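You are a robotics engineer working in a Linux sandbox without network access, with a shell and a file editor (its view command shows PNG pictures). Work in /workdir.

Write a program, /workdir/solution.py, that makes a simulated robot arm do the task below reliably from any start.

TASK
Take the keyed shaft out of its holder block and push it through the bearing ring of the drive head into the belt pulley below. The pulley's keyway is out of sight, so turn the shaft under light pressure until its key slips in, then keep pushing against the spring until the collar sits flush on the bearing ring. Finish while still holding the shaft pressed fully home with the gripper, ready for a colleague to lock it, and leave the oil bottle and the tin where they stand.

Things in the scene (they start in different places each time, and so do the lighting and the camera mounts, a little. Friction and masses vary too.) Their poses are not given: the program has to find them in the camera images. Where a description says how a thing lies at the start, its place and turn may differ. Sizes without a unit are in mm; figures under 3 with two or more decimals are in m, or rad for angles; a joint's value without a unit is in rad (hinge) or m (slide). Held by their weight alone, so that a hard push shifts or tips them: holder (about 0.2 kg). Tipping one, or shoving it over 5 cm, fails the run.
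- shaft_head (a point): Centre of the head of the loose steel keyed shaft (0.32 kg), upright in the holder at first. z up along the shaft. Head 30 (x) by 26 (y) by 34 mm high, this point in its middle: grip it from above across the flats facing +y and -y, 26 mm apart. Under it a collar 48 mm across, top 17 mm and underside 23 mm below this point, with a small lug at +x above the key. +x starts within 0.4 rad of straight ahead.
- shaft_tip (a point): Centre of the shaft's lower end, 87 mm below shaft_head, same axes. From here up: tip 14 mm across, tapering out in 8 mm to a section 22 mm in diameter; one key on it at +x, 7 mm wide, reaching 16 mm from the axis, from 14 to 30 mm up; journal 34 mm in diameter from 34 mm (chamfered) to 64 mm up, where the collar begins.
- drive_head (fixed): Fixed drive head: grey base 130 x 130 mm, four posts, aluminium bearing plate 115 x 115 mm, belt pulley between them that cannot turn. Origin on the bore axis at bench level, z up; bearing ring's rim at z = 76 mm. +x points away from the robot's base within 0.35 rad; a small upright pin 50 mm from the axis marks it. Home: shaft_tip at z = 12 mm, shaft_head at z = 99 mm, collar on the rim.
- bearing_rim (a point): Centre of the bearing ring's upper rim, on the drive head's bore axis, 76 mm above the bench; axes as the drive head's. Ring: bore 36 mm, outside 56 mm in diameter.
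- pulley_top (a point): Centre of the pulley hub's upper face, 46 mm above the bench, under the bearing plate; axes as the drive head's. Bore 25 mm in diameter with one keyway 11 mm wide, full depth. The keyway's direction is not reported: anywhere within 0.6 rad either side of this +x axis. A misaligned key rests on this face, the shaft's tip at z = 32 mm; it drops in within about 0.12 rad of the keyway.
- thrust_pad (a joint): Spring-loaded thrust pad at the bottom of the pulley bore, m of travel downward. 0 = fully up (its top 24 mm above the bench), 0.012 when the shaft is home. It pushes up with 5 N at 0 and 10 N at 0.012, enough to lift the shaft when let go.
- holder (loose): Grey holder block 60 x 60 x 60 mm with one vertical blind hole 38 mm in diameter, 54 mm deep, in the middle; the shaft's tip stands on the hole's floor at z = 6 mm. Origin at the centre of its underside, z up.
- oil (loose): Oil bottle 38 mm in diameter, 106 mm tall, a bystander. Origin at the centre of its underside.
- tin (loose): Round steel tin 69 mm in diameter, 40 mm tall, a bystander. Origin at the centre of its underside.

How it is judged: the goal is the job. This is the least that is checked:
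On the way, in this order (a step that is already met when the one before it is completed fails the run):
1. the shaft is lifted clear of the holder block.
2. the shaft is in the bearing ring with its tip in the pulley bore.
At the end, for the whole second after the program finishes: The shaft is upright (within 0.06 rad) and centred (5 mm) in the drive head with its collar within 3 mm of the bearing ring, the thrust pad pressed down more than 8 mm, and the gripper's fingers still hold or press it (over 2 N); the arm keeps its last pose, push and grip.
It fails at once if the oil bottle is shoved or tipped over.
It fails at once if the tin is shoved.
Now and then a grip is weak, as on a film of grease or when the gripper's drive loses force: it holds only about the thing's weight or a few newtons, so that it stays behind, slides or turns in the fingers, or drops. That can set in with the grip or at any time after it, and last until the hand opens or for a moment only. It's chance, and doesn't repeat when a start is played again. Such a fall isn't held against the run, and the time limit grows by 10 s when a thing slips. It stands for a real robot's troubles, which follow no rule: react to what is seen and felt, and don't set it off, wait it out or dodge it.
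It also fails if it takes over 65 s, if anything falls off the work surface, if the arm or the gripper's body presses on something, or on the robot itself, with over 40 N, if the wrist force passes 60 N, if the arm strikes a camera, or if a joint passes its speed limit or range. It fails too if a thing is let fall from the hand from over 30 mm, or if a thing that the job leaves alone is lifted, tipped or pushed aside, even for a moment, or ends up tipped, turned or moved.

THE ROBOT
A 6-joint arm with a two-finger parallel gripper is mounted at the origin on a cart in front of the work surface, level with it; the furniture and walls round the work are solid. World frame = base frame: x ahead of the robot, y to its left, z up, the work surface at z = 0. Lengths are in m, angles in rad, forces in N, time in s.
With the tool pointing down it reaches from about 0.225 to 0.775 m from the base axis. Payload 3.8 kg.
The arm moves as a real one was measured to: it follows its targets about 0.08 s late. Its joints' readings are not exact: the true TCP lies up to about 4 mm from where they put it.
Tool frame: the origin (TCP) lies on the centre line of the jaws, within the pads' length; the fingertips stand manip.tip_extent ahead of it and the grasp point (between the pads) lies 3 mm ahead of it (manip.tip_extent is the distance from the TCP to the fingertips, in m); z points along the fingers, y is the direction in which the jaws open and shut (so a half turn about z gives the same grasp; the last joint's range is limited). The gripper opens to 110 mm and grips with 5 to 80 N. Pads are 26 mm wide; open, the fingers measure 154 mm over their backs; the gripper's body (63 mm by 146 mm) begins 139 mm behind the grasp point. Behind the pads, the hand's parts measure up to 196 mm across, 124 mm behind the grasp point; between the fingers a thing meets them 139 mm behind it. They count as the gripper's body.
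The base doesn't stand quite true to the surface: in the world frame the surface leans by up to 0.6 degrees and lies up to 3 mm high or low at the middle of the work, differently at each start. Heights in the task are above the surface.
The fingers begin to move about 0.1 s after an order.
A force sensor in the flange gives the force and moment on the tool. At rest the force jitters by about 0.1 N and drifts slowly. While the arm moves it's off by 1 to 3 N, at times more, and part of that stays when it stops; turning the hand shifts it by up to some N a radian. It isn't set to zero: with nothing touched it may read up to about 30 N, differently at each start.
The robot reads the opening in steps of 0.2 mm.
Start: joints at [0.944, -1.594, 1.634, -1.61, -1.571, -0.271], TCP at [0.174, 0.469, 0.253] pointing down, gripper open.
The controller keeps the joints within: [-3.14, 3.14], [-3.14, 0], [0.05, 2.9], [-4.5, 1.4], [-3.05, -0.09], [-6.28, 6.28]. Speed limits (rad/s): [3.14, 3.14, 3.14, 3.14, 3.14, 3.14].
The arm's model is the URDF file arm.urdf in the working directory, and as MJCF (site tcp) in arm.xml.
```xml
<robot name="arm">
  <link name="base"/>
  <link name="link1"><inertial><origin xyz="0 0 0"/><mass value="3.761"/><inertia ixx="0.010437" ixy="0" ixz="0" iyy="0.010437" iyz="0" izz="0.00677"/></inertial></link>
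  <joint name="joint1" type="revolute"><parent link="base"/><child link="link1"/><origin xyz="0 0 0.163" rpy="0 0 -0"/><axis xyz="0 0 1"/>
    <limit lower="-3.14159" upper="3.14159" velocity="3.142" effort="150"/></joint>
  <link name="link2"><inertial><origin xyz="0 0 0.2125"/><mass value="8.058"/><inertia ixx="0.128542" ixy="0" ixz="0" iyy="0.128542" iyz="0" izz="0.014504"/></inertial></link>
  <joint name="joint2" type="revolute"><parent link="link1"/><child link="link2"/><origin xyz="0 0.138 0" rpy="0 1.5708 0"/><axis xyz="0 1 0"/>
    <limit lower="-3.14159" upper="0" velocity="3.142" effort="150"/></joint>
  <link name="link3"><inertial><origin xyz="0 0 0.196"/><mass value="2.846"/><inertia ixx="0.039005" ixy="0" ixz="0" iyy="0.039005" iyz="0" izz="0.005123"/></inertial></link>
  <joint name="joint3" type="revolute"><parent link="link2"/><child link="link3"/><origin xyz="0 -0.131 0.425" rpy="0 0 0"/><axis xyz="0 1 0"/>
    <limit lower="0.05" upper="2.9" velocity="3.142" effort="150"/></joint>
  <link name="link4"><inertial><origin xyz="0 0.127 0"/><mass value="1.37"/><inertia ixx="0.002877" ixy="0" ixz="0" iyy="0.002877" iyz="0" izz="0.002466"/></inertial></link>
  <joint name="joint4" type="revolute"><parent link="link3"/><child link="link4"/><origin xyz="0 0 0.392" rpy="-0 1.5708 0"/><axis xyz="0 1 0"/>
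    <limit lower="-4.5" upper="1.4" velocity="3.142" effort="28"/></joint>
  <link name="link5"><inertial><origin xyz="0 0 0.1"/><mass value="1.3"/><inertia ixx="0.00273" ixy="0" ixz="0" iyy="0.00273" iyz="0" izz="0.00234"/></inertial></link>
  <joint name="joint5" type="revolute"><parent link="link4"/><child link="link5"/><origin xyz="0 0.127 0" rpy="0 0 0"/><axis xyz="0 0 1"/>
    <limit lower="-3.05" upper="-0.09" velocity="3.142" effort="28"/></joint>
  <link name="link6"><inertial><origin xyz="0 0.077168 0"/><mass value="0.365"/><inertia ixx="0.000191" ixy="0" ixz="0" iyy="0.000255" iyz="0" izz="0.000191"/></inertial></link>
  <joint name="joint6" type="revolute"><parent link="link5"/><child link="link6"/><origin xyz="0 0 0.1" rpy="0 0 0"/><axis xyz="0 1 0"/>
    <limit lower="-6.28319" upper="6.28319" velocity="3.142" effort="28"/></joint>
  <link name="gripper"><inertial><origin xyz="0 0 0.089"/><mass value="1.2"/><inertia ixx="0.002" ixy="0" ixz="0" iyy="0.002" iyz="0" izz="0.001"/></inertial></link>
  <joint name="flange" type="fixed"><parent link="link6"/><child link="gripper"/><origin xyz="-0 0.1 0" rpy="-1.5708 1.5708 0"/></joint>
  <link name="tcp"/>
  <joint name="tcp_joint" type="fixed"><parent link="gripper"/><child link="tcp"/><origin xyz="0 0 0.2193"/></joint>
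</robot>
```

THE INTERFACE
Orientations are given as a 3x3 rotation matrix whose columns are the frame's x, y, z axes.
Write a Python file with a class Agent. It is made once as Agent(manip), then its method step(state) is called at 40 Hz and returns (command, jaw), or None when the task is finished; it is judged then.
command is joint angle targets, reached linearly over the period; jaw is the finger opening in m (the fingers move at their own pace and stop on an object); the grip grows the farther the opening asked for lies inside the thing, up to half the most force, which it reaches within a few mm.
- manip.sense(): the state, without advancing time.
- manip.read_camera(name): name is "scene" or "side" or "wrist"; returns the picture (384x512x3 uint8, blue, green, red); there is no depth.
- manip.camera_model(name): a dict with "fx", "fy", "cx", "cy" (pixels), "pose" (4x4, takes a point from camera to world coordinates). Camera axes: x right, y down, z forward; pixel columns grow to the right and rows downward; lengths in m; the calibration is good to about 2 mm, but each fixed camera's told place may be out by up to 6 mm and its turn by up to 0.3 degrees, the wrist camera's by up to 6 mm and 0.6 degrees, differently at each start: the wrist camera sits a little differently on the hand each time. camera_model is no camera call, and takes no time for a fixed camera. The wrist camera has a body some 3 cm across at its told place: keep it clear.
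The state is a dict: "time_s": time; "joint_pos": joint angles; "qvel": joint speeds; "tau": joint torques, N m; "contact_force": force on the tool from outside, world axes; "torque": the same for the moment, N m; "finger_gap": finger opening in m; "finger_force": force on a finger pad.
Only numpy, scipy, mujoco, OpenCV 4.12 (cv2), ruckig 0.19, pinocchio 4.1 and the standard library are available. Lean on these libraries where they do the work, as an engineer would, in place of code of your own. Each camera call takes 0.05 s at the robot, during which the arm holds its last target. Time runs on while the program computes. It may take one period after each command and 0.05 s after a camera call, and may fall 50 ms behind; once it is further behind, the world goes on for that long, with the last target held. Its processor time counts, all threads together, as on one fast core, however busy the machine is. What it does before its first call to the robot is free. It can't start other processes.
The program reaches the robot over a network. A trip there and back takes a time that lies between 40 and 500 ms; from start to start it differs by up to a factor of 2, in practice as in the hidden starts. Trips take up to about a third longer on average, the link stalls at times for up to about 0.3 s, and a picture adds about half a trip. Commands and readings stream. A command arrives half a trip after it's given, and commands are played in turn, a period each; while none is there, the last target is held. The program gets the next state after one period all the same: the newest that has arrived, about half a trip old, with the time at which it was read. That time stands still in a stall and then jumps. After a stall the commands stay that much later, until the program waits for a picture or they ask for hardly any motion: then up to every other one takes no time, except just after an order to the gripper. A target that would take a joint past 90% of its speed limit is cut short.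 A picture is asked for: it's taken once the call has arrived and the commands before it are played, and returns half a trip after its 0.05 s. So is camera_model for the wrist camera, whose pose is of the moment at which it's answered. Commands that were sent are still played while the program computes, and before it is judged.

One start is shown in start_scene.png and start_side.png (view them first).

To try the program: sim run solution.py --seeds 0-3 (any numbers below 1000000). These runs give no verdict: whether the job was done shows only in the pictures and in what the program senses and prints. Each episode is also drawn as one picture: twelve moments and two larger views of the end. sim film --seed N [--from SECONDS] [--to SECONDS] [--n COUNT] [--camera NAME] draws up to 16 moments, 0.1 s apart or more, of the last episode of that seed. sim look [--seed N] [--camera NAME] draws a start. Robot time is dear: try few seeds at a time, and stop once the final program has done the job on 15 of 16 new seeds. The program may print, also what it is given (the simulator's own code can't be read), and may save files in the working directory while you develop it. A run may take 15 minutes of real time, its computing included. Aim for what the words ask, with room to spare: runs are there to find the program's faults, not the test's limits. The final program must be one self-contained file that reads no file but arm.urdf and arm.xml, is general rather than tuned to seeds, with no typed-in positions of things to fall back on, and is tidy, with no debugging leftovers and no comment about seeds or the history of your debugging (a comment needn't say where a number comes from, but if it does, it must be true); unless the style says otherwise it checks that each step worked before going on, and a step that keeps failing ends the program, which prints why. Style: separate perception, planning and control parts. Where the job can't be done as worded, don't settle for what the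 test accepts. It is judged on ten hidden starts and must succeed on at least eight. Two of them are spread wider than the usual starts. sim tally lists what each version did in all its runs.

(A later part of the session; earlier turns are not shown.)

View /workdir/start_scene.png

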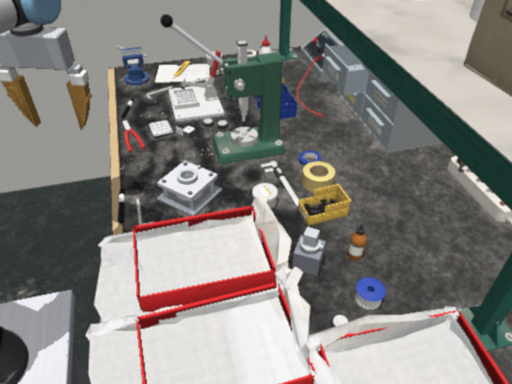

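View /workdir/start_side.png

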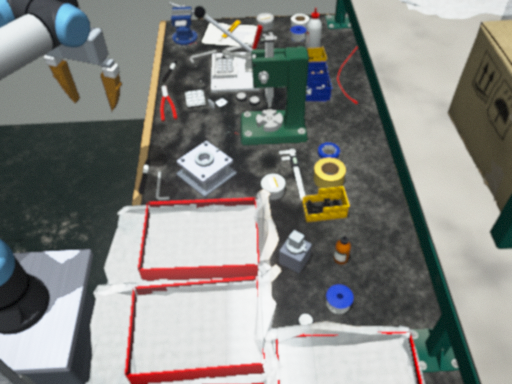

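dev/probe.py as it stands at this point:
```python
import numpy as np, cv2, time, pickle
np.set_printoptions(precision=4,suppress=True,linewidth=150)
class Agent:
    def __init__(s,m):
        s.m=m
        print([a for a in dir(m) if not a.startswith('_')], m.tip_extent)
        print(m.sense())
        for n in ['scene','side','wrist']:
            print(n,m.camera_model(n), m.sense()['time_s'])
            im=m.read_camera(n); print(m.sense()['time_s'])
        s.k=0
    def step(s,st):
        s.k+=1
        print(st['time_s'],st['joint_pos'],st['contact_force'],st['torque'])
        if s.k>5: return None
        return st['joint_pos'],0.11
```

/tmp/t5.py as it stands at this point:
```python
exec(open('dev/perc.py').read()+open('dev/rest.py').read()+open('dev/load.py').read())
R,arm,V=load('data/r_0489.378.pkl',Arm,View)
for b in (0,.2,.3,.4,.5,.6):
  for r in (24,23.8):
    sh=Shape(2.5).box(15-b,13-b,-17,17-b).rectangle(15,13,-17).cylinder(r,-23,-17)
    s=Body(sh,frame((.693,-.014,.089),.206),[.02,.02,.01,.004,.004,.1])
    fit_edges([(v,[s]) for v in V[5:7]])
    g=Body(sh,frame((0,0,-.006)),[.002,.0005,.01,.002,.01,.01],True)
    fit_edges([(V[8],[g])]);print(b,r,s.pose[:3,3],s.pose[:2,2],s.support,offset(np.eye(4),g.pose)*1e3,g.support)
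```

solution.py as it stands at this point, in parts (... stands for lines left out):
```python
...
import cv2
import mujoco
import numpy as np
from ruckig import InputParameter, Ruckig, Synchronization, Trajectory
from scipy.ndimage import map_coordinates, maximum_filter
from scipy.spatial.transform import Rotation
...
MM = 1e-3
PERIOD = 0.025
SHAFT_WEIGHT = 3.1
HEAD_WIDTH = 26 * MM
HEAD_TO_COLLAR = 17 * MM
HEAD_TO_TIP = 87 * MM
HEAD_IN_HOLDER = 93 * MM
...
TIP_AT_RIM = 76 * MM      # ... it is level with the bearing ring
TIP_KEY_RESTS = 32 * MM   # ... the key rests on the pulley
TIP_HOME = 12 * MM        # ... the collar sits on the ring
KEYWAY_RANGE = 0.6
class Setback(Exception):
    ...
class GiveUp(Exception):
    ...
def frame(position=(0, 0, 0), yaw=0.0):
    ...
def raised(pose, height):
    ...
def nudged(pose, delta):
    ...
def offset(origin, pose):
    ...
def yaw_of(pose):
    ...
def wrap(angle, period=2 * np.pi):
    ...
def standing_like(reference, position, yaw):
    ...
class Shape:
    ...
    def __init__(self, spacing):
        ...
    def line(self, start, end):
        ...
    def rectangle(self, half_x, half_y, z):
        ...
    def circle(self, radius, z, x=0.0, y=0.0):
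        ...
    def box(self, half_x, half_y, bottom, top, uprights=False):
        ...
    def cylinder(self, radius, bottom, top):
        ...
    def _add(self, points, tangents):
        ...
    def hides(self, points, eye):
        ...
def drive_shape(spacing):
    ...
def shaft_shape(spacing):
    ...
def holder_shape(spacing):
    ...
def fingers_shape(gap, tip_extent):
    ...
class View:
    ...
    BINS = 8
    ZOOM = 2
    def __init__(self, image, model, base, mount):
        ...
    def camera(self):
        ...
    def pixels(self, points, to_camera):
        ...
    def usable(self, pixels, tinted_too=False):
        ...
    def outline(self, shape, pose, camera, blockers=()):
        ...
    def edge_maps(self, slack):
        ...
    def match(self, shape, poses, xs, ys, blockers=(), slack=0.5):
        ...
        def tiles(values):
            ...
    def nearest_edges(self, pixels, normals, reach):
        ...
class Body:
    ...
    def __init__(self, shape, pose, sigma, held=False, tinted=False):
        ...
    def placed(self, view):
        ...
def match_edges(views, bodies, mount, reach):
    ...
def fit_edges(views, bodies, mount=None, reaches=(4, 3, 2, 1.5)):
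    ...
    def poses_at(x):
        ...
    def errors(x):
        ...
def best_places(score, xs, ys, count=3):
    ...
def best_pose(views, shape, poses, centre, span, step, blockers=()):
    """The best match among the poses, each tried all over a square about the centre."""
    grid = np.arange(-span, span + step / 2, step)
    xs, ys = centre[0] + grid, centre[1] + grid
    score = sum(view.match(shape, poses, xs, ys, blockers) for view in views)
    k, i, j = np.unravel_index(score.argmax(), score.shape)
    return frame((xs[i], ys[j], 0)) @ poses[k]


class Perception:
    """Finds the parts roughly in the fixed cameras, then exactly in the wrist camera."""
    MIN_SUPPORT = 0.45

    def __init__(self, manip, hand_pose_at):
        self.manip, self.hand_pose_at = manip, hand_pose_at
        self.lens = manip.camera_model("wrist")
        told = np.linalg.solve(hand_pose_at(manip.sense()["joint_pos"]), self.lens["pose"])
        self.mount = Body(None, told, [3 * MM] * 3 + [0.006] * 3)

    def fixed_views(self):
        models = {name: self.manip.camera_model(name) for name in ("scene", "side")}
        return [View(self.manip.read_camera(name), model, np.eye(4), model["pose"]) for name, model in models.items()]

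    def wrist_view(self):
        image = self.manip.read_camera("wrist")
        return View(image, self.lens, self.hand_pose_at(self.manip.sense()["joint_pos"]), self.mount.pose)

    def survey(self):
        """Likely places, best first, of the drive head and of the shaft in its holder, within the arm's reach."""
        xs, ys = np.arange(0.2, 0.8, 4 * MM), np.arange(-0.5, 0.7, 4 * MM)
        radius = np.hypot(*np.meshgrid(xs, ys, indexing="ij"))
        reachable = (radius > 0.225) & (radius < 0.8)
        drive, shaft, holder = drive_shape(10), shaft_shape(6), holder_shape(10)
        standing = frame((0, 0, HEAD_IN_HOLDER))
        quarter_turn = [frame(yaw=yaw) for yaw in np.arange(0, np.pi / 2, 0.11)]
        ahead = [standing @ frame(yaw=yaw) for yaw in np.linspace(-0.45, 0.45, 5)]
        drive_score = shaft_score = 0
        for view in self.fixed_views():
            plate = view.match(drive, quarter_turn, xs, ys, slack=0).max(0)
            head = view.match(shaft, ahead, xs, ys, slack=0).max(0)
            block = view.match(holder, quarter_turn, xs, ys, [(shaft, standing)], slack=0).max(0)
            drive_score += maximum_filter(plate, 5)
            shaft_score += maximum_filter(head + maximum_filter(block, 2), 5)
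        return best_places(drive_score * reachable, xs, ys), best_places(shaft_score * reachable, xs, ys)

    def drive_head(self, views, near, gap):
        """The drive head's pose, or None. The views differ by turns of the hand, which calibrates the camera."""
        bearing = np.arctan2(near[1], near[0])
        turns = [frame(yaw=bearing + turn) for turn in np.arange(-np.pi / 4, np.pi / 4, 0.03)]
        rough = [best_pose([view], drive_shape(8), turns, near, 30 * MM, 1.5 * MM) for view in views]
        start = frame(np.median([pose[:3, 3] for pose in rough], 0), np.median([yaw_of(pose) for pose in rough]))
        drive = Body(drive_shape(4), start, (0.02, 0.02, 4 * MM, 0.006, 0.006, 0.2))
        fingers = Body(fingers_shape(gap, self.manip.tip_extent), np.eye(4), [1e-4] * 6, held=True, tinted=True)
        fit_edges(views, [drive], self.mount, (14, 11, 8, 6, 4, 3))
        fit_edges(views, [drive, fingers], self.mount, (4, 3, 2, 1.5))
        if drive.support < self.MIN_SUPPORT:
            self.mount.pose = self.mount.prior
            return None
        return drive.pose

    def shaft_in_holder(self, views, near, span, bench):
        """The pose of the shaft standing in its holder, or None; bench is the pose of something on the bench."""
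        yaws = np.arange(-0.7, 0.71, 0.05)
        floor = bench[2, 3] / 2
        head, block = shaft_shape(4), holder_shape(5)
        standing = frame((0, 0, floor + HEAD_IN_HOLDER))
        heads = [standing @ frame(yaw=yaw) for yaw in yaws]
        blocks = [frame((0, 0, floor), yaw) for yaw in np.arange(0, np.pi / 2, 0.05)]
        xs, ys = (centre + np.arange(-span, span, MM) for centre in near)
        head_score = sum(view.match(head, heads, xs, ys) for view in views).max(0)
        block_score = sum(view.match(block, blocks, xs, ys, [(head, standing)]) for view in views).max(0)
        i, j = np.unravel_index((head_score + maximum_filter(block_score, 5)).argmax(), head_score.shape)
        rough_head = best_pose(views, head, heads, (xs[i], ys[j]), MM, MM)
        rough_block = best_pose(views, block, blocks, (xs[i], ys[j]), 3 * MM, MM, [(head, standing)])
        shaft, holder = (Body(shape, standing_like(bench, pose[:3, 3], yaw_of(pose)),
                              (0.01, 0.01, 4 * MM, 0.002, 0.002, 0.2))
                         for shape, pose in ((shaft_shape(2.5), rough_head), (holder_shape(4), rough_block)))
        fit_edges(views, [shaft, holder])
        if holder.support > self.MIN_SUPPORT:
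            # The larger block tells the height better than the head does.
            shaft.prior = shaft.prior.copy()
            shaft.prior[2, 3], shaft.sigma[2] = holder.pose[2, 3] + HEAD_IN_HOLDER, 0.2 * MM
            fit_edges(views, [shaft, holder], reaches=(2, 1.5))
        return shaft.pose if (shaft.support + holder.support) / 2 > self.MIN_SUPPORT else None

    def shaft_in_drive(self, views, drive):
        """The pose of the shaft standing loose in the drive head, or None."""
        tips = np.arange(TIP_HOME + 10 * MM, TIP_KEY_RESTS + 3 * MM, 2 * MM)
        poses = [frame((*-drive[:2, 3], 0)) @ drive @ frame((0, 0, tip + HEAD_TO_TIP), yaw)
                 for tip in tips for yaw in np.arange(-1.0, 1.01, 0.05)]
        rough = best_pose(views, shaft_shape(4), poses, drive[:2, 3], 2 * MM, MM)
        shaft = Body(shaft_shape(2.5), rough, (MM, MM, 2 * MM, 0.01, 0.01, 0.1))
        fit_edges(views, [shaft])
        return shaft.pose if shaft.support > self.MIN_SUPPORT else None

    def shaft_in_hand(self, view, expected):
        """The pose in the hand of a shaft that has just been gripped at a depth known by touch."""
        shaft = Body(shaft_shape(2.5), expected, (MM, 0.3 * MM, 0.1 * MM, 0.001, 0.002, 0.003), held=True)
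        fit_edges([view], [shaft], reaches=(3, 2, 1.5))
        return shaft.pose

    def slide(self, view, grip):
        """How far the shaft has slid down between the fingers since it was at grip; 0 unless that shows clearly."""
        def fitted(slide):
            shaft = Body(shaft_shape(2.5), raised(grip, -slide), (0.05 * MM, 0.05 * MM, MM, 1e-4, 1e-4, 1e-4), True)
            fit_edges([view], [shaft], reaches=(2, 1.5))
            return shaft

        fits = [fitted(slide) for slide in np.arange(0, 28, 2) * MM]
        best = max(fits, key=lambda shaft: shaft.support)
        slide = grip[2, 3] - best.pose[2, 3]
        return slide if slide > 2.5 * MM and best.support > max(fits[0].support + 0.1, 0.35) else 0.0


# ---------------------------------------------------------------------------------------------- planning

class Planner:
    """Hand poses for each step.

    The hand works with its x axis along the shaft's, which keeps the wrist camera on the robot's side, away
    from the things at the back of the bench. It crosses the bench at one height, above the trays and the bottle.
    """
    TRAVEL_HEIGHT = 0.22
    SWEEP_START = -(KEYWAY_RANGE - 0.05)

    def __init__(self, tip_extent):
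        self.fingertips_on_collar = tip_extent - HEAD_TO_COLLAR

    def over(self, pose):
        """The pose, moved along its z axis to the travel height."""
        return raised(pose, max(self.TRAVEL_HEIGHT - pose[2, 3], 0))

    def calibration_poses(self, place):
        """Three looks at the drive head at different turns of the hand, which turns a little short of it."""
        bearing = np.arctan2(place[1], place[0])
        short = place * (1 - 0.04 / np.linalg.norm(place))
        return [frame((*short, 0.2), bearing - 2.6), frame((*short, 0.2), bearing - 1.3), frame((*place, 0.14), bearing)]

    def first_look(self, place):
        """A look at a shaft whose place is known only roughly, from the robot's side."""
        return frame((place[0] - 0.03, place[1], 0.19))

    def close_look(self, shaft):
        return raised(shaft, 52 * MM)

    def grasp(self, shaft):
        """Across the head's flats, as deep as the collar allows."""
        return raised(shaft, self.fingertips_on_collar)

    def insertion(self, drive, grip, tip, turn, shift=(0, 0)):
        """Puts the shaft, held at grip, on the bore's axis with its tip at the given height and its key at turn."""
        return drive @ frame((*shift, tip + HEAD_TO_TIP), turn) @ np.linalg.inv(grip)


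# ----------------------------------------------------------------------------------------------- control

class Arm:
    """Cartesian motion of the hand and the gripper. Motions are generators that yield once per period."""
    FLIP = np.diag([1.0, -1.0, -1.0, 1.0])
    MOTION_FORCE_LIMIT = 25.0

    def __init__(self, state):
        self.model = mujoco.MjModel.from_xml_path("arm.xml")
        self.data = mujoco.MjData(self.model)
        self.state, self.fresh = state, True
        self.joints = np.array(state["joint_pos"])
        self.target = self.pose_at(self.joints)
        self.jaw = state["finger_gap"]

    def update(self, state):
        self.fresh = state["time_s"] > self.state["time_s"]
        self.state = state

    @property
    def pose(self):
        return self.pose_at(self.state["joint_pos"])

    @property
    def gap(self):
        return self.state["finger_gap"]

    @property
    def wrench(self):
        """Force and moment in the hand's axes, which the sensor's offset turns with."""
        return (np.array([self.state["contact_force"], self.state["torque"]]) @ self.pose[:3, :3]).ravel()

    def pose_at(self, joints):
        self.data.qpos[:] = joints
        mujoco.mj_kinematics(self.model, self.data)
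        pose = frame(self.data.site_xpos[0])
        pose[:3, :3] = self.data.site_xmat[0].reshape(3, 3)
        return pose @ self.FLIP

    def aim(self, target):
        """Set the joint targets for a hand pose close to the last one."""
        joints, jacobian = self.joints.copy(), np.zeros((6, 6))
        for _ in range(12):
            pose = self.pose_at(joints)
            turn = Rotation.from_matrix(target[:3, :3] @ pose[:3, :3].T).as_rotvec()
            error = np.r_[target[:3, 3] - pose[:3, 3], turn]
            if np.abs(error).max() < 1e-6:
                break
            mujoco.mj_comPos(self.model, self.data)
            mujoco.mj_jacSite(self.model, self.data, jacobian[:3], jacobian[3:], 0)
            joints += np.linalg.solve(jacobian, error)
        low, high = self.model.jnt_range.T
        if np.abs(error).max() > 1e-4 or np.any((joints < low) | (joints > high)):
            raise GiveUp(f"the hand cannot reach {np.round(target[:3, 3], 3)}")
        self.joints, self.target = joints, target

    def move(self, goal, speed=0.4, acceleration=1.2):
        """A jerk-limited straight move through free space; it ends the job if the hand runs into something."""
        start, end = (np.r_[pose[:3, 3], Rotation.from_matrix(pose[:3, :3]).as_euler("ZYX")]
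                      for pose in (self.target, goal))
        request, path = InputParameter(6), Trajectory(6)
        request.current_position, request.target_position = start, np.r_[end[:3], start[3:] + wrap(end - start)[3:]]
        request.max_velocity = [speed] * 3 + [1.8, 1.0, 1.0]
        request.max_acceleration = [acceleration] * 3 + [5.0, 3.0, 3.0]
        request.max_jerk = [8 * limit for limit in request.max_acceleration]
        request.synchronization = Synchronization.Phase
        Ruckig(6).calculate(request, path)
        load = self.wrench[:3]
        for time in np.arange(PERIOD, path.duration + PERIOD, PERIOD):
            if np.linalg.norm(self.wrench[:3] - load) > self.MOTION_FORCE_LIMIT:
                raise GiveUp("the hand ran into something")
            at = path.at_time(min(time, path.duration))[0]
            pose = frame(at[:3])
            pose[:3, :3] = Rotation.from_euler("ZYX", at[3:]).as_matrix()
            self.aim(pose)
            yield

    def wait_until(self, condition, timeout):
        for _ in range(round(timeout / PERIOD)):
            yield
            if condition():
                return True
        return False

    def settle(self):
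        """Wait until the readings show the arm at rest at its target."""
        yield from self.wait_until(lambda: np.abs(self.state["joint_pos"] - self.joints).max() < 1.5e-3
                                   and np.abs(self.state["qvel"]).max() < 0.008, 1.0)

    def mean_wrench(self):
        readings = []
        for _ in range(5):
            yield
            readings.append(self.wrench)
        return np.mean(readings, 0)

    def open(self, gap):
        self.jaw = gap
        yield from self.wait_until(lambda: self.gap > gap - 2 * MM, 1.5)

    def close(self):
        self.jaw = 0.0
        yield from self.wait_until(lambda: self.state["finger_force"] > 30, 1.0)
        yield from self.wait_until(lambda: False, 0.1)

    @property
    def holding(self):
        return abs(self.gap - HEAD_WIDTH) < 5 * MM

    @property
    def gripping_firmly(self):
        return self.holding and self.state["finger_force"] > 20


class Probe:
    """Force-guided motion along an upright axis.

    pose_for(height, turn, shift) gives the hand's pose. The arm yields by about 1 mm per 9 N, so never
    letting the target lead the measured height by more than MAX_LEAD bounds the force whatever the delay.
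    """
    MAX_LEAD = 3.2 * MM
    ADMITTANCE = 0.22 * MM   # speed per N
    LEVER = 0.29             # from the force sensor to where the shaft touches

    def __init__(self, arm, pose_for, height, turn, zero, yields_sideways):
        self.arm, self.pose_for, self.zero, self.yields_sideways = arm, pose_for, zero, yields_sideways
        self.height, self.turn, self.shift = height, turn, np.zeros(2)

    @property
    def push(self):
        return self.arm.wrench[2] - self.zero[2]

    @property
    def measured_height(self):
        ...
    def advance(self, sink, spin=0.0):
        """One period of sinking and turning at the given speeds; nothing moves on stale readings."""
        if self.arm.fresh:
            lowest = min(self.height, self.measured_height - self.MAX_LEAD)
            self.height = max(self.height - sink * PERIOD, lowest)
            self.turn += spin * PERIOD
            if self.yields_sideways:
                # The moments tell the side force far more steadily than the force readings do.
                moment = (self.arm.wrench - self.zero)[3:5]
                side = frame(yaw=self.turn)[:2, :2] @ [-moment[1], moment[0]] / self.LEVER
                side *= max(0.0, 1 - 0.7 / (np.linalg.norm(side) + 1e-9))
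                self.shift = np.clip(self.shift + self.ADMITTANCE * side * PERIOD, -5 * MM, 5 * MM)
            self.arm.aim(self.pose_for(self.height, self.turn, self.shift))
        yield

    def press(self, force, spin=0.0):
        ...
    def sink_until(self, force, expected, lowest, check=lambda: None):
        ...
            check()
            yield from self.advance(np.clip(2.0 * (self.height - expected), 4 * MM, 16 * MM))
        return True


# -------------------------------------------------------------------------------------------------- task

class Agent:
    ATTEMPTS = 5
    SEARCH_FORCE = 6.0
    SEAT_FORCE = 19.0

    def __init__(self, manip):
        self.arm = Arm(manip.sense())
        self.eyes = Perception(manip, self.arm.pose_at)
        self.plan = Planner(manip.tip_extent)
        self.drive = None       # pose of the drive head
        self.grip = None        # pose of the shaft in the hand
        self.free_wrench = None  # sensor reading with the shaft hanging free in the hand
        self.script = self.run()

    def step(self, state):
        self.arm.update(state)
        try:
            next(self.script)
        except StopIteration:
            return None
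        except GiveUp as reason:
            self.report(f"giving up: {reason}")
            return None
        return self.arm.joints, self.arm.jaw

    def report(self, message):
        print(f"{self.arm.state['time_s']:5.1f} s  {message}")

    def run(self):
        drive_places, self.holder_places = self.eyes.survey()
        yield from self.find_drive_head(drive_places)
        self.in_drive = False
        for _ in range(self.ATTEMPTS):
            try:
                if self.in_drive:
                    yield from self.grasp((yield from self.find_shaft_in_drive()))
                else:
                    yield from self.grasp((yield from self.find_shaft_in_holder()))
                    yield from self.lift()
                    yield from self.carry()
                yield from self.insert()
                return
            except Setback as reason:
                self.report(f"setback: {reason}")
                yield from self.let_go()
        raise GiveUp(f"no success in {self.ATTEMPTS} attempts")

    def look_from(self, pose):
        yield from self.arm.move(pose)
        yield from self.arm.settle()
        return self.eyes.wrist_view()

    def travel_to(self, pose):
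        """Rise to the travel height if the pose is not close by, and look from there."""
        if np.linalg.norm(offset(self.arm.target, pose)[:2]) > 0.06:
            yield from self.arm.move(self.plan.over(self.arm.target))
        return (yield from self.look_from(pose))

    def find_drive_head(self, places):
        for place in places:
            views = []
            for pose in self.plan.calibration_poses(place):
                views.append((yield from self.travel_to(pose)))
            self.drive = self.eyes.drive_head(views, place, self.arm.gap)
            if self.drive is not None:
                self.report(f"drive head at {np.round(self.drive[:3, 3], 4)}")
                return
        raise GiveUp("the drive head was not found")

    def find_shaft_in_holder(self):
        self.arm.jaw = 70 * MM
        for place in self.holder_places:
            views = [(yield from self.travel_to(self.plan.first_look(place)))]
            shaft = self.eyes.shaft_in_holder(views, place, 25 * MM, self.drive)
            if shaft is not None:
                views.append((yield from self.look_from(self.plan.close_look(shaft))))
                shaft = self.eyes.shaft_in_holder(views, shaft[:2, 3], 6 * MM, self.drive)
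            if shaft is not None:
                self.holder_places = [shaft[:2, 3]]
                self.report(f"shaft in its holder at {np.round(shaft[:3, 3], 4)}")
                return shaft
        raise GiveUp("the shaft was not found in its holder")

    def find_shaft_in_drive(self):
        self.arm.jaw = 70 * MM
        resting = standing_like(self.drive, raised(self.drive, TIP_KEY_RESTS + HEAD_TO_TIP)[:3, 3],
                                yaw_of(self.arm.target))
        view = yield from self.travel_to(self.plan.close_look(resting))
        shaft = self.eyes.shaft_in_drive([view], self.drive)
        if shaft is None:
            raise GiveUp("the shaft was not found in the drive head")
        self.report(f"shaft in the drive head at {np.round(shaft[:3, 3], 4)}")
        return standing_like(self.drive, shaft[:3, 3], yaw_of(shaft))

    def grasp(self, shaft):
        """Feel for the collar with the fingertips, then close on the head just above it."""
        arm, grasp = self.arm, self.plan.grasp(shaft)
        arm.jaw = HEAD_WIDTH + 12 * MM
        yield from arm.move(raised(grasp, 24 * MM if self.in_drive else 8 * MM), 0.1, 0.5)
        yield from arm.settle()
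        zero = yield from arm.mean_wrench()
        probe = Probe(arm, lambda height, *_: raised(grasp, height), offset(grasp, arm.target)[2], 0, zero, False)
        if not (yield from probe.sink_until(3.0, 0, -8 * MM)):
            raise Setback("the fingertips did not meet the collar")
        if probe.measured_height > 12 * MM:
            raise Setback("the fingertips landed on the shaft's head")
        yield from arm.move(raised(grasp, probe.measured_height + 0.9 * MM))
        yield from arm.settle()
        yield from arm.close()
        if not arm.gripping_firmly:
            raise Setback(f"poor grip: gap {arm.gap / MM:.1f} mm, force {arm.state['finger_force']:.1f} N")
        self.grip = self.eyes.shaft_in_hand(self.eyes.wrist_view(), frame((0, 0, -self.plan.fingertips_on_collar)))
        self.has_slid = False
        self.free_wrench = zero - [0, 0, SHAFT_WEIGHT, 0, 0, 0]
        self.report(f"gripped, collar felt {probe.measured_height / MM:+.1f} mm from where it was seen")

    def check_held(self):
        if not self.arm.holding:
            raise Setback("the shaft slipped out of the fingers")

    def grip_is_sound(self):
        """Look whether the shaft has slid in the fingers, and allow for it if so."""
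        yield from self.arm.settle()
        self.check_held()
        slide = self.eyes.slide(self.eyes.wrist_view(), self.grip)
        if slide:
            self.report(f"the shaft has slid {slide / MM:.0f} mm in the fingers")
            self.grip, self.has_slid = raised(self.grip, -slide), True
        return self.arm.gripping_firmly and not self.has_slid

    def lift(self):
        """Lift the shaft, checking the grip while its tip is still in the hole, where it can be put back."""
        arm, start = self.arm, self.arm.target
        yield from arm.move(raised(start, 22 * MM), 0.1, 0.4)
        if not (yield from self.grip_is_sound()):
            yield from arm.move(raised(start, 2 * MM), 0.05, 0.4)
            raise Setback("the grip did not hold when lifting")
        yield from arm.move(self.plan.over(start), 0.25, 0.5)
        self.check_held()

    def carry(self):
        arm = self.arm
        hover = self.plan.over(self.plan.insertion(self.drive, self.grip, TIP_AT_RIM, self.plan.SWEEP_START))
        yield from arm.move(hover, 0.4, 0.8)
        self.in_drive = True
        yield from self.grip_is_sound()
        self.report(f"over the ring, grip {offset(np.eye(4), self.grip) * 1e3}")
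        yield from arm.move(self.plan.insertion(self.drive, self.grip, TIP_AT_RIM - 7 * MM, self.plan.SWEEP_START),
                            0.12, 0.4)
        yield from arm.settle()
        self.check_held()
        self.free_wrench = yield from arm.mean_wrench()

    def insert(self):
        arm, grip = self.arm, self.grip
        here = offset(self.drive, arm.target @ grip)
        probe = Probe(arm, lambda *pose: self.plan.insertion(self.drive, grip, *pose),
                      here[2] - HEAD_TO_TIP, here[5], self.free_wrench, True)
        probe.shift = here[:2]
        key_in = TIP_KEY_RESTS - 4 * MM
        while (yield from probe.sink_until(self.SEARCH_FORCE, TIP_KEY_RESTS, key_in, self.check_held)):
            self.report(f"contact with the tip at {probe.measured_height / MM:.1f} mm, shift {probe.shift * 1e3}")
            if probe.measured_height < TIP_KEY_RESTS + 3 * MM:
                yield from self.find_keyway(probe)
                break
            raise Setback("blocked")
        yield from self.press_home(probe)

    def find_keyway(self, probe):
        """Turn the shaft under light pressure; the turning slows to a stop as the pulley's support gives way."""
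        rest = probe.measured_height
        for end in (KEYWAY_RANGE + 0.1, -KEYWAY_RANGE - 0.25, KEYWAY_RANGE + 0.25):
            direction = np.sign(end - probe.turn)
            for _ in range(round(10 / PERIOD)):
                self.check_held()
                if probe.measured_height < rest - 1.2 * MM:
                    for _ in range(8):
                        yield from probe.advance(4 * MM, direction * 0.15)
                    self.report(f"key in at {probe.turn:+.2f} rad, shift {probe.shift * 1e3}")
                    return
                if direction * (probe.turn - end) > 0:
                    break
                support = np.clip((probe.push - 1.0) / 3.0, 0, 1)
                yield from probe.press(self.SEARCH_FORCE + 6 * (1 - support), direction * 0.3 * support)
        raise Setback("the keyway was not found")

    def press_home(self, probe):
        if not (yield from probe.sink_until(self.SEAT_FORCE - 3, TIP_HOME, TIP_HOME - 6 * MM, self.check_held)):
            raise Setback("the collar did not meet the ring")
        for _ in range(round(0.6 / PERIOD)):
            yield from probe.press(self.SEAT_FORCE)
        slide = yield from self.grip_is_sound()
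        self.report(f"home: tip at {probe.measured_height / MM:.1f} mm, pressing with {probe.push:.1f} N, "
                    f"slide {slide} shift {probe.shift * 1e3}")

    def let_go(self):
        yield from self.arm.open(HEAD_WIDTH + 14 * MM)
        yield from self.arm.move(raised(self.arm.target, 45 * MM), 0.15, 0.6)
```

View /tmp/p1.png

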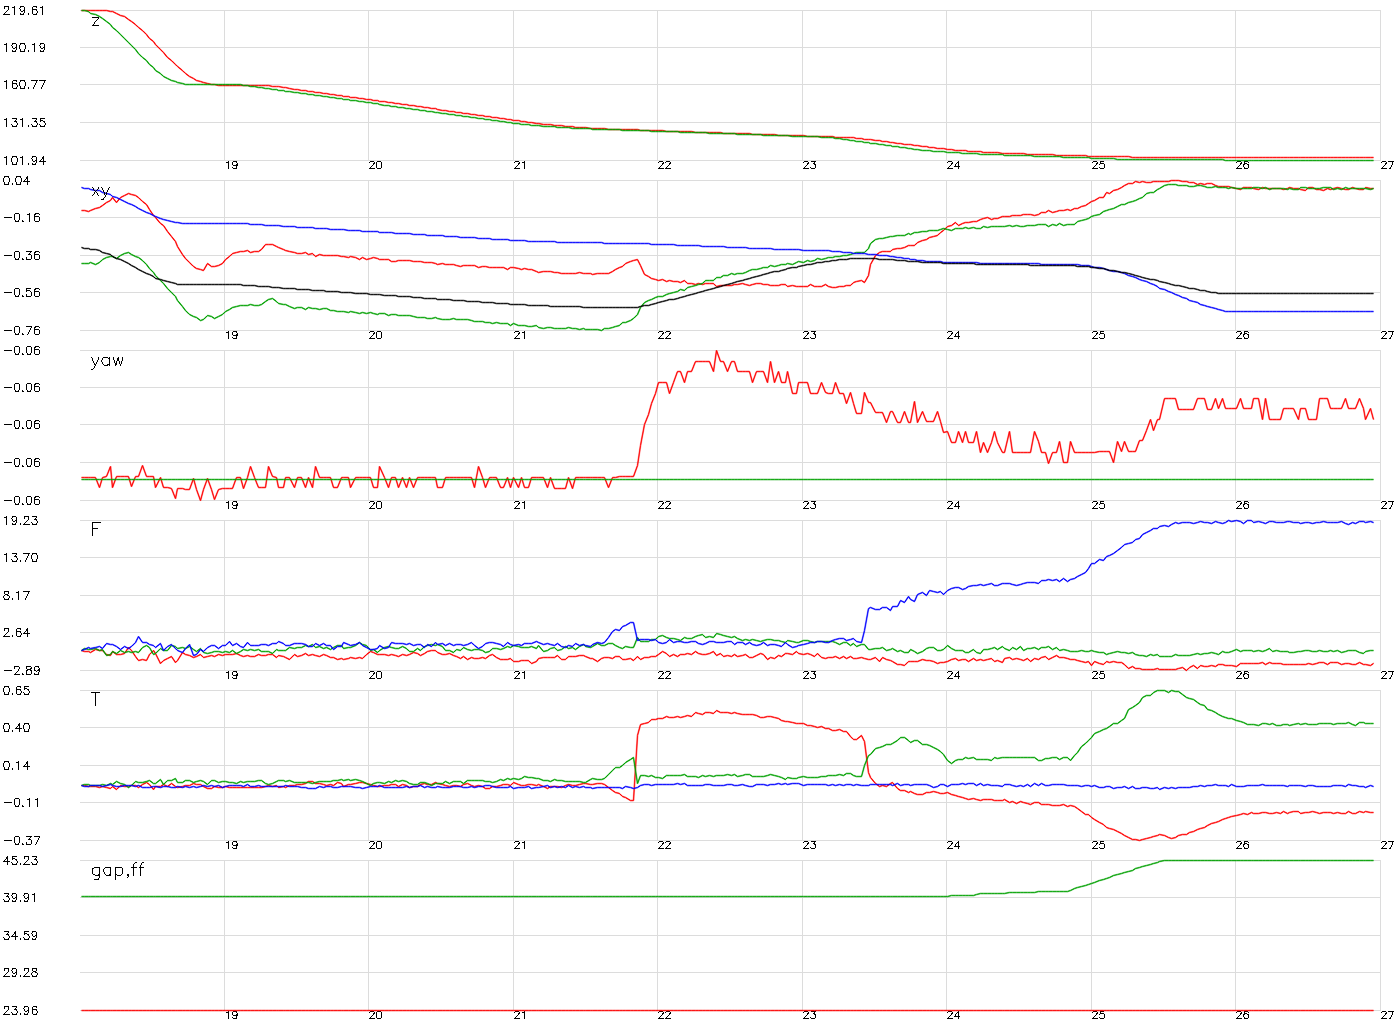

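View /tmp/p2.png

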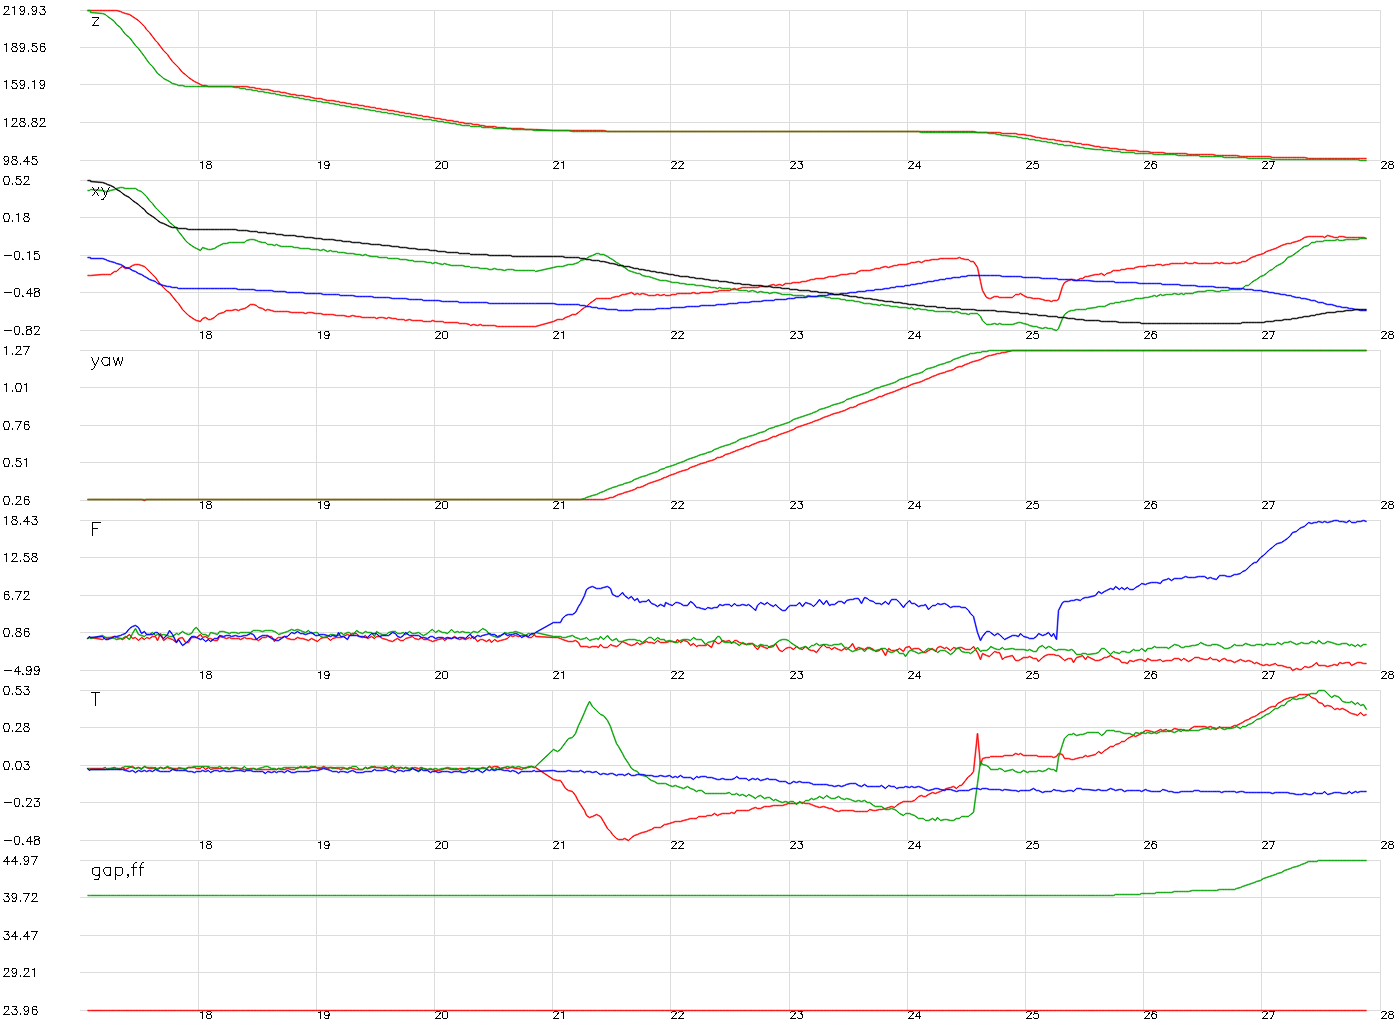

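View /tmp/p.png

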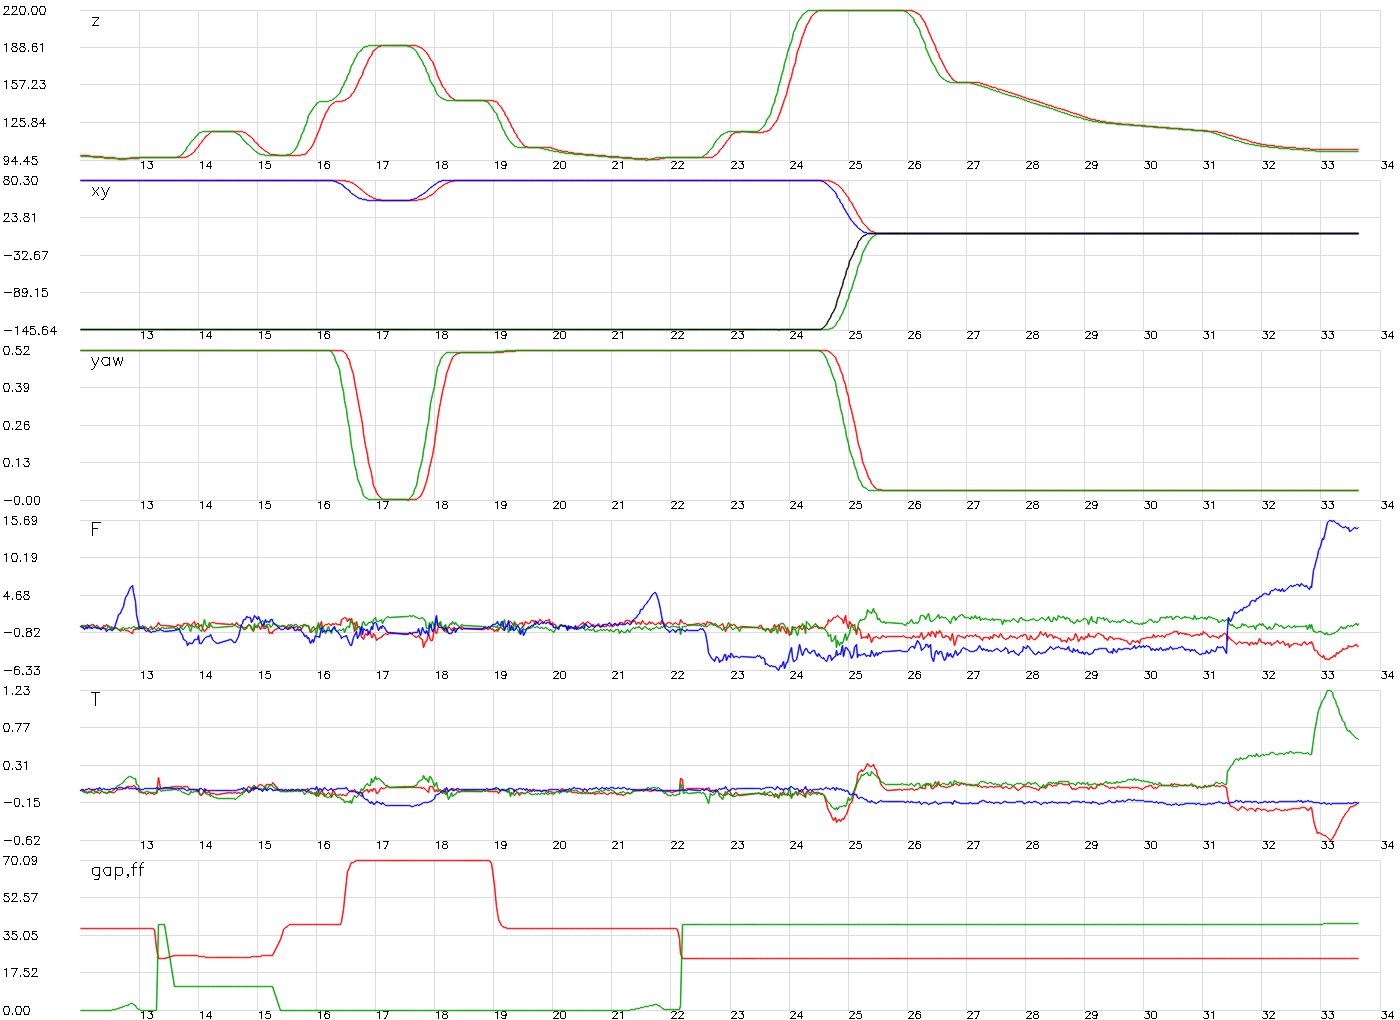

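```bash
cd /workdir; cat > dev/ed.py <<'E'
s=open('/workdir/solution.py').read()
def rep(a,b):
    global s
    assert s.count(a)==1,a
    s=s.replace(a,b)
def between(a,b,new):
    global s
    i=s.index(a);j=s.index(b,i) if b else len(s);s=s[:i]+new+s[j:]
def save(): open('/workdir/solution.py','w').write(s)
E
cat > /tmp/e.py <<'E'
exec(open('dev/ed.py').read())
rep("np.linspace(-0.45, 0.45, 5)","np.linspace(-0.7, 0.7, 7)")
rep("        yaws = np.arange(-0.7, 0.71, 0.05)\n","        yaws = np.arctan2(near[1], near[0]) / 2 + np.arange(-0.9, 0.91, 0.05)\n")
between('class Agent:',None,'''class Agent:
    ATTEMPTS = 5
    SEARCH_FORCE = 6.0
    SEAT_FORCE = 19.0   # the spring takes 10 N of it, the ring the rest

    def __init__(self, manip):
        self.arm = Arm(manip.sense())
        self.eyes = Perception(manip, self.arm.pose_at)
        self.plan = Planner(manip.tip_extent)
        self.drive = None         # pose of the drive head
        self.holder_places = []   # where the holder may be, likeliest first
        self.at_drive = False     # whether the shaft has been brought to the drive head
        self.grip = None          # pose of the shaft in the hand
        self.has_slid = False     # whether it has been seen to slide since it was gripped
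        self.free_wrench = None   # the sensor's reading with the shaft hanging free in the hand
        self.script = self.run()

    def step(self, state):
        self.arm.update(state)
        try:
            next(self.script)
        except StopIteration:
            return None
        except GiveUp as reason:
            self.report(f"giving up: {reason}")
            return None
        return self.arm.joints, self.arm.jaw

    def report(self, message):
        print(f"{self.arm.state['time_s']:5.1f} s  {message}")

    def run(self):
        drive_places, self.holder_places = self.eyes.survey()
        yield from self.find_drive_head(drive_places)
        for _ in range(self.ATTEMPTS):
            try:
                shaft = yield from self.find_shaft()
                yield from self.grasp(shaft)
                if not self.at_drive:
                    yield from self.lift()
                    yield from self.carry()
                yield from self.insert()
                return
            except Setback as reason:
                self.report(f"setback: {reason}")
                yield from self.let_go()
        raise GiveUp(f"no success in {self.ATTEMPTS} attempts")

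    # Finding things

    def look_from(self, pose):
        """Take a wrist picture from the pose, going there at the travel height unless it is close by."""
        if np.linalg.norm(offset(self.arm.target, pose)[:2]) > 0.06:
            yield from self.arm.move(self.plan.over(self.arm.target))
        yield from self.arm.move(pose)
        yield from self.arm.settle()
        return self.eyes.wrist_view()

    def find_drive_head(self, places):
        for place in places:
            views = []
            for pose in self.plan.calibration_poses(place):
                views.append((yield from self.look_from(pose)))
            self.drive = self.eyes.drive_head(views, place, self.arm.gap)
            if self.drive is not None:
                self.report(f"drive head at {np.round(self.drive[:3, 3], 4)}")
                return
        raise GiveUp("the drive head was not found")

    def find_shaft(self):
        self.arm.jaw = 70 * MM
        shaft = (yield from self.find_shaft_in_drive()) if self.at_drive else None
        if shaft is None:
            self.at_drive = False
            shaft = yield from self.find_shaft_in_holder()
        if shaft is None:
            raise GiveUp("the shaft is not standing in the holder or in the drive head")
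        self.report(f"shaft in the {'drive head' if self.at_drive else 'holder'} at {np.round(shaft[:3, 3], 4)}")
        return standing_like(self.drive, shaft[:3, 3], yaw_of(shaft))

    def find_shaft_in_holder(self):
        for place in self.holder_places:
            views = [(yield from self.look_from(self.plan.first_look(place)))]
            shaft = self.eyes.shaft_in_holder(views, place, 25 * MM, self.drive)
            if shaft is not None:
                views.append((yield from self.look_from(self.plan.close_look(shaft))))
                shaft = self.eyes.shaft_in_holder(views, shaft[:2, 3], 6 * MM, self.drive)
            if shaft is not None:
                self.holder_places = [shaft[:2, 3]]
                return shaft
        return None

    def find_shaft_in_drive(self):
        views = []
        for pose in self.plan.looks_into_drive(self.drive, yaw_of(self.arm.target)):
            views.append((yield from self.look_from(pose)))
        return self.eyes.shaft_in_drive(views, self.drive)

    # Holding the shaft

    def grasp(self, shaft):
        """Feel for the collar with the fingertips, then close on the head just above it."""
        arm, grasp = self.arm, self.plan.grasp(shaft)
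        arm.jaw = HEAD_WIDTH + 12 * MM
        yield from arm.move(raised(grasp, 24 * MM))
        yield from arm.move(raised(grasp, 6 * MM), 0.05, 0.5)
        yield from arm.settle()
        zero = yield from arm.mean_wrench()
        probe = Probe(arm, lambda height, *_: raised(grasp, height), 6 * MM, 0, zero)
        if not (yield from probe.sink_until(3.0, 0, -12 * MM)):
            raise Setback("the fingertips did not meet the collar")
        collar = probe.measured_height
        yield from arm.move(raised(grasp, collar + 0.9 * MM))
        yield from arm.settle()
        yield from arm.close()
        if not arm.gripping_firmly:
            raise Setback(f"poor grip: gap {arm.gap / MM:.1f} mm, force {arm.state['finger_force']:.1f} N")
        self.grip = self.eyes.shaft_in_hand(self.eyes.wrist_view(), frame((0, 0, -self.plan.fingertips_on_collar)))
        self.has_slid = False
        self.free_wrench = zero - [0, 0, SHAFT_WEIGHT, 0, 0, 0]
        self.report(f"gripped; the collar was felt {collar / MM:+.1f} mm from where it was seen")

    def check_held(self):
        if not self.arm.holding:
            raise Setback("the shaft slipped out of the fingers")

    def grip_is_sound(self):
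        """Look whether the shaft has slid in the fingers, and allow for it if so."""
        yield from self.arm.settle()
        self.check_held()
        slide = self.eyes.slide(self.eyes.wrist_view(), self.grip)
        if slide:
            self.report(f"the shaft has slid {slide / MM:.0f} mm in the fingers")
            self.grip, self.has_slid = raised(self.grip, -slide), True
        return self.arm.gripping_firmly and not self.has_slid

    def let_go(self):
        yield from self.arm.open(HEAD_WIDTH + 14 * MM)
        yield from self.arm.move(raised(self.arm.target, 45 * MM), 0.15, 0.6)

    def lift(self):
        """Lift the shaft, checking the grip while its tip is still in the hole, where it can be put back."""
        arm, start = self.arm, self.arm.target
        yield from arm.move(raised(start, 20 * MM), 0.1, 0.4)
        if not (yield from self.grip_is_sound()):
            slide = -self.plan.fingertips_on_collar - self.grip[2, 3]
            yield from arm.move(raised(start, min(slide + MM, 20 * MM)), 0.05, 0.4)
            raise Setback("the grip did not hold when lifting")
        yield from arm.move(self.plan.over(start), 0.25, 0.5)
        self.check_held()

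    def carry(self):
        """Bring the shaft over the drive head and lower its tip into the ring."""
        arm = self.arm
        yield from arm.move(self.plan.over(self.plan.entry(self.drive, self.grip)), 0.4, 0.8)
        self.at_drive = True
        sound = yield from self.grip_is_sound()
        yield from arm.move(self.plan.entry(self.drive, self.grip), 0.12, 0.4)
        yield from arm.settle()
        self.free_wrench = yield from arm.mean_wrench()
        if not sound:
            yield from self.bore_probe().sink_until(3.0, TIP_KEY_RESTS, TIP_KEY_RESTS, self.check_held)
            raise Setback("the grip weakened on the way; the shaft is stood in the drive head")

    # Inserting it

    def bore_probe(self):
        """A probe along the bore whose height is that of the shaft's tip, and whose turn is that of its key."""
        grip = self.grip
        here = offset(self.drive, self.arm.target @ grip)
        return Probe(self.arm, lambda *where: self.plan.insertion(self.drive, grip, *where),
                     here[2] - HEAD_TO_TIP, here[5], self.free_wrench, shift=here[:2])

    def insert(self):
        probe = self.bore_probe()
        sweep_ends = list(self.plan.SWEEP_ENDS)
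        for _ in range(6):
            if not (yield from probe.sink_until(self.SEARCH_FORCE, TIP_KEY_RESTS, TIP_KEY_RESTS - 5 * MM,
                                                self.check_held)):
                self.report(f"key in the keyway at {probe.turn:+.2f} rad")
                yield from self.press_home(probe)
                return
            self.report(f"contact with the tip at {probe.measured_height / MM:.1f} mm")
            if probe.measured_height < TIP_KEY_RESTS + 5 * MM:
                yield from self.turn_until_key_drops(probe, sweep_ends)
            elif (yield from self.grip_is_sound()):
                yield from self.work_past_edge(probe)
            else:
                raise Setback("the shaft slid down into the drive head")
        raise Setback("the shaft keeps catching")

    def work_past_edge(self, probe):
        """The key or the journal has caught on the ring: spiral outward under light pressure until it gives."""
        caught_at, centre = probe.measured_height, probe.shift
        for time in np.arange(0, 6, PERIOD):
            self.check_held()
            if probe.measured_height < caught_at - 2 * MM:
                return
            probe.shift = centre + 0.6 * MM * time * np.array([np.cos(4 * time), np.sin(4 * time)])
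            yield from probe.press(self.SEARCH_FORCE)
        raise GiveUp("the shaft does not go into the bearing ring")

    def turn_until_key_drops(self, probe, sweep_ends):
        """Turn the shaft under light pressure; the turning dies away as the pulley stops bearing the key."""
        borne_at = probe.measured_height
        for _ in range(round(20 / PERIOD)):
            self.check_held()
            if abs(sweep_ends[0] - probe.turn) < 0.01:
                sweep_ends.pop(0)
                if not sweep_ends:
                    break
            direction = np.sign(sweep_ends[0] - probe.turn)
            if probe.measured_height < borne_at - 0.8 * MM:
                # The key has entered at one side of the keyway: bring it toward the middle as it sinks.
                for _ in range(round(0.2 / PERIOD)):
                    yield from probe.advance(4 * MM, direction * 0.15)
                return
            support = np.clip((probe.push - 1.0) / 3.0, 0, 1)
            if support == 1:
                borne_at = probe.measured_height
            yield from probe.press(self.SEARCH_FORCE * (2 - support), direction * 0.3 * support)
        raise Setback("the keyway was not found")

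    def press_home(self, probe):
        """Push through the spring until the collar bears on the ring, and make sure that it does."""
        if not (yield from probe.sink_until(self.SEAT_FORCE - 3, TIP_HOME, TIP_HOME - 8 * MM, self.check_held)):
            raise Setback("the collar did not meet the ring")
        for _ in range(round(0.6 / PERIOD)):
            yield from probe.press(self.SEAT_FORCE)
        sound = yield from self.grip_is_sound()
        status = f"tip at {probe.measured_height / MM:.1f} mm, pressing with {probe.push:.1f} N"
        if not sound or probe.measured_height > TIP_HOME + 3 * MM or probe.push < self.SEAT_FORCE - 5:
            yield from self.arm.move(raised(self.arm.target, 10 * MM), 0.03, 0.4)
            raise Setback(f"not held firmly home: {status}")
        self.report(f"done: the shaft is held home, {status}")
''')
rep('''    SWEEP_START = -(KEYWAY_RANGE - 0.05)
''','''    SWEEP_START = 0.05 - KEYWAY_RANGE
    SWEEP_ENDS = (KEYWAY_RANGE + 0.1, -KEYWAY_RANGE - 0.25, KEYWAY_RANGE + 0.25)
''')
rep('''    def grasp(self, shaft):
        """Across''','''    def looks_into_drive(self, drive, yaw):
        """Two looks, from either side, at a shaft standing in the drive head."""
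        resting = standing_like(drive, raised(drive, TIP_KEY_RESTS + HEAD_TO_TIP)[:3, 3], yaw)
        return [self.close_look(resting) @ frame((0, side, 0)) for side in (-15 * MM, 15 * MM)]

    def grasp(self, shaft):
        """Across''')
rep('''turn) @ np.linalg.inv(grip)
''','''turn) @ np.linalg.inv(grip)

    def entry(self, drive, grip):
        """The tip inside the ring, the key still above it and turned to where the search for the keyway starts."""
        return self.insertion(drive, grip, TIP_AT_RIM - 7 * MM, self.SWEEP_START)
''')
rep('''turn, zero, yields_sideways):
        self.arm, self.pose_for, self.zero, self.yields_sideways = arm, pose_for, zero, yields_sideways
        self.height, self.turn, self.shift = height, turn, np.zeros(2)
''','''turn, zero, shift=None):
        self.arm, self.pose_for, self.zero = arm, pose_for, zero
        self.height, self.turn, self.shift = height, turn, shift
''')
rep("if self.yields_sideways:","if self.shift is not None:")
rep('''    pose_for(height, turn, shift) gives the hand's pose. The arm yields by about 1 mm per 9 N, so never
    letting the target lead the measured height by more than MAX_LEAD bounds the force whatever the delay.
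''','''    pose_for(height, turn, shift) gives the hand's pose; given a shift, the probe also yields sideways.
    The arm gives by about 1 mm per 9 N, so never letting the target lead the measured height by more than
    MAX_LEAD bounds the force whatever the delay.
''')
rep('''return self.holding and self.state["finger_force"] > 20''','''return self.holding and self.gap < HEAD_WIDTH + MM and self.state["finger_force"] > 20''')
save()
E
python /tmp/e.py
cat > /tmp/t6.py <<'E'
exec(open('solution.py').read()+open('dev/load.py').read())
class M:
    tip_extent=.022
    def __init__(s,R): s.R=R
    def camera_model(s,n): return s.R['models'][n]
    def sense(s): return s.R['s0']
    def read_camera(s,n): return [p[1] for p in s.R['pics'] if p[0]==n][0]
for f in sorted(glob.glob('data/r_[0-9]*.pkl')):
    R,arm,V=load(f,Arm,View);P=Perception(M(R),arm.pose_at)
    for v in V[2:5]: v.mount=P.mount.pose
    dp,sp=P.survey();d=P.drive_head(V[2:5],dp[0],.1105)
    b=np.arctan2(d[1,3],d[0,3]);s=P.shaft_in_holder(V[5:7],sp[0],.025,d)
    print(f,'drive yaw-b %.2f'%(yaw_of(d)-b),d[:2,2],'shaft yaw %.2f bearing %.2f'%(yaw_of(s),np.arctan2(s[1,3],s[0,3])),(dp[0]-d[:2,3])*1e3,(sp[0]-s[:2,3])*1e3,offset(P.mount.prior,P.mount.pose)*1e3)
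    sup=[];fe=fit_edges
    def fit_edges(v,b,*a,**k): fe(v,b,*a,**k);sup.append([round(float(x.support),2) for x in b])
    for dx,dy in [(0,.08),(0,-.08),(-.08,0),(.06,0),(-.07,.08),(-.07,-.08),(0,.16),(0,-.16)]:
        P.shaft_in_holder(V[5:6],sp[0]+[dx,dy],.025,d)
    fit_edges=fe;print('   false',sup)
E
python /tmp/t6.py
```

```text
data/r_25175.pkl drive yaw-b -0.20 [0.0045 0.0046] shaft yaw 0.25 bearing -0.09 [ 4.0877 12.6651] [5.8557 3.8123] [-4.3161 -1.1091  3.2241  1.7807  4.4536 -0.487 ]
   false [[0.14, 0.42], [0.19, 0.29], [0.13, 0.35], [0.2, 0.27], [0.16, 0.26], [0.12, 0.17], [0.16, 0.51], [0.16, 0.51], [0.03, 0.07]]
data/r_39706.pkl drive yaw-b -0.34 [0.003  0.0035] shaft yaw -0.35 bearing 0.14 [-1.0146  5.1559] [2.4059 3.4203] [-2.1838  1.9338 -4.3685 -0.0493  2.5118  1.2912]
   false [[0.17, 0.19], [0.12, 0.34], [0.12, 0.25], [0.14, 0.3], [0.14, 0.18], [0.14, 0.13], [0.13, 0.14], [0.1, 0.19]]
data/r_55986.pkl drive yaw-b -0.20 [-0.001  -0.0004] shaft yaw 0.52 bearing 0.53 [-2.7991  2.4866] [1.8686 3.5258] [-3.6572  4.4784 -2.514  -1.9885  1.526  -8.2083]
   false [[0.3, 0.4], [0.29, 0.12], [0.22, 0.3], [0.14, 0.13], [0.16, 0.39], [0.07, 0.35], [0.2, 0.17], [0.1, 0.03]]
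data/r_61150.pkl drive yaw-b 0.02 [0.0039 0.0069] shaft yaw -0.36 bearing 0.19 [-1.8263  9.8401] [-0.9997  4.5895] [-4.2577 -1.4563  0.5382 -7.8364 -0.1479 -3.9737]
   false [[0.09, 0.21], [0.15, 0.42], [0.18, 0.12], [0.25, 0.25], [0.14, 0.12], [0.09, 0.2], [0.18, 0.2], [0.11, 0.21]]
data/r_78809.pkl drive yaw-b -0.06 [0.0015 0.0042] shaft yaw -0.13 bearing 0.08 [ 6.0827 -2.679 ] [ 7.0943 -1.2006] [  0.1126  -1.9884   0.3099  -0.9479  -1.5664 -10.2403]
   false [[0.16, 0.3], [0.18, 0.26], [0.17, 0.41], [0.19, 0.19], [0.18, 0.14], [0.25, 0.17], [0.3, 0.19], [0.18, 0.14]]
data/r_89777.pkl drive yaw-b -0.25 [-0.0023  0.0011] shaft yaw -0.29 bearing 0.08 [-0.1551  5.1039] [2.5083 1.4787] [-0.4184 -0.3754  0.2943  2.8021  0.2325 -2.0203]
   false [[0.28, 0.26], [0.22, 0.23], [0.3, 0.09], [0.18, 0.19], [0.15, 0.16], [0.13, 0.08], [0.17, 0.25], [0.17, 0.33]]
```

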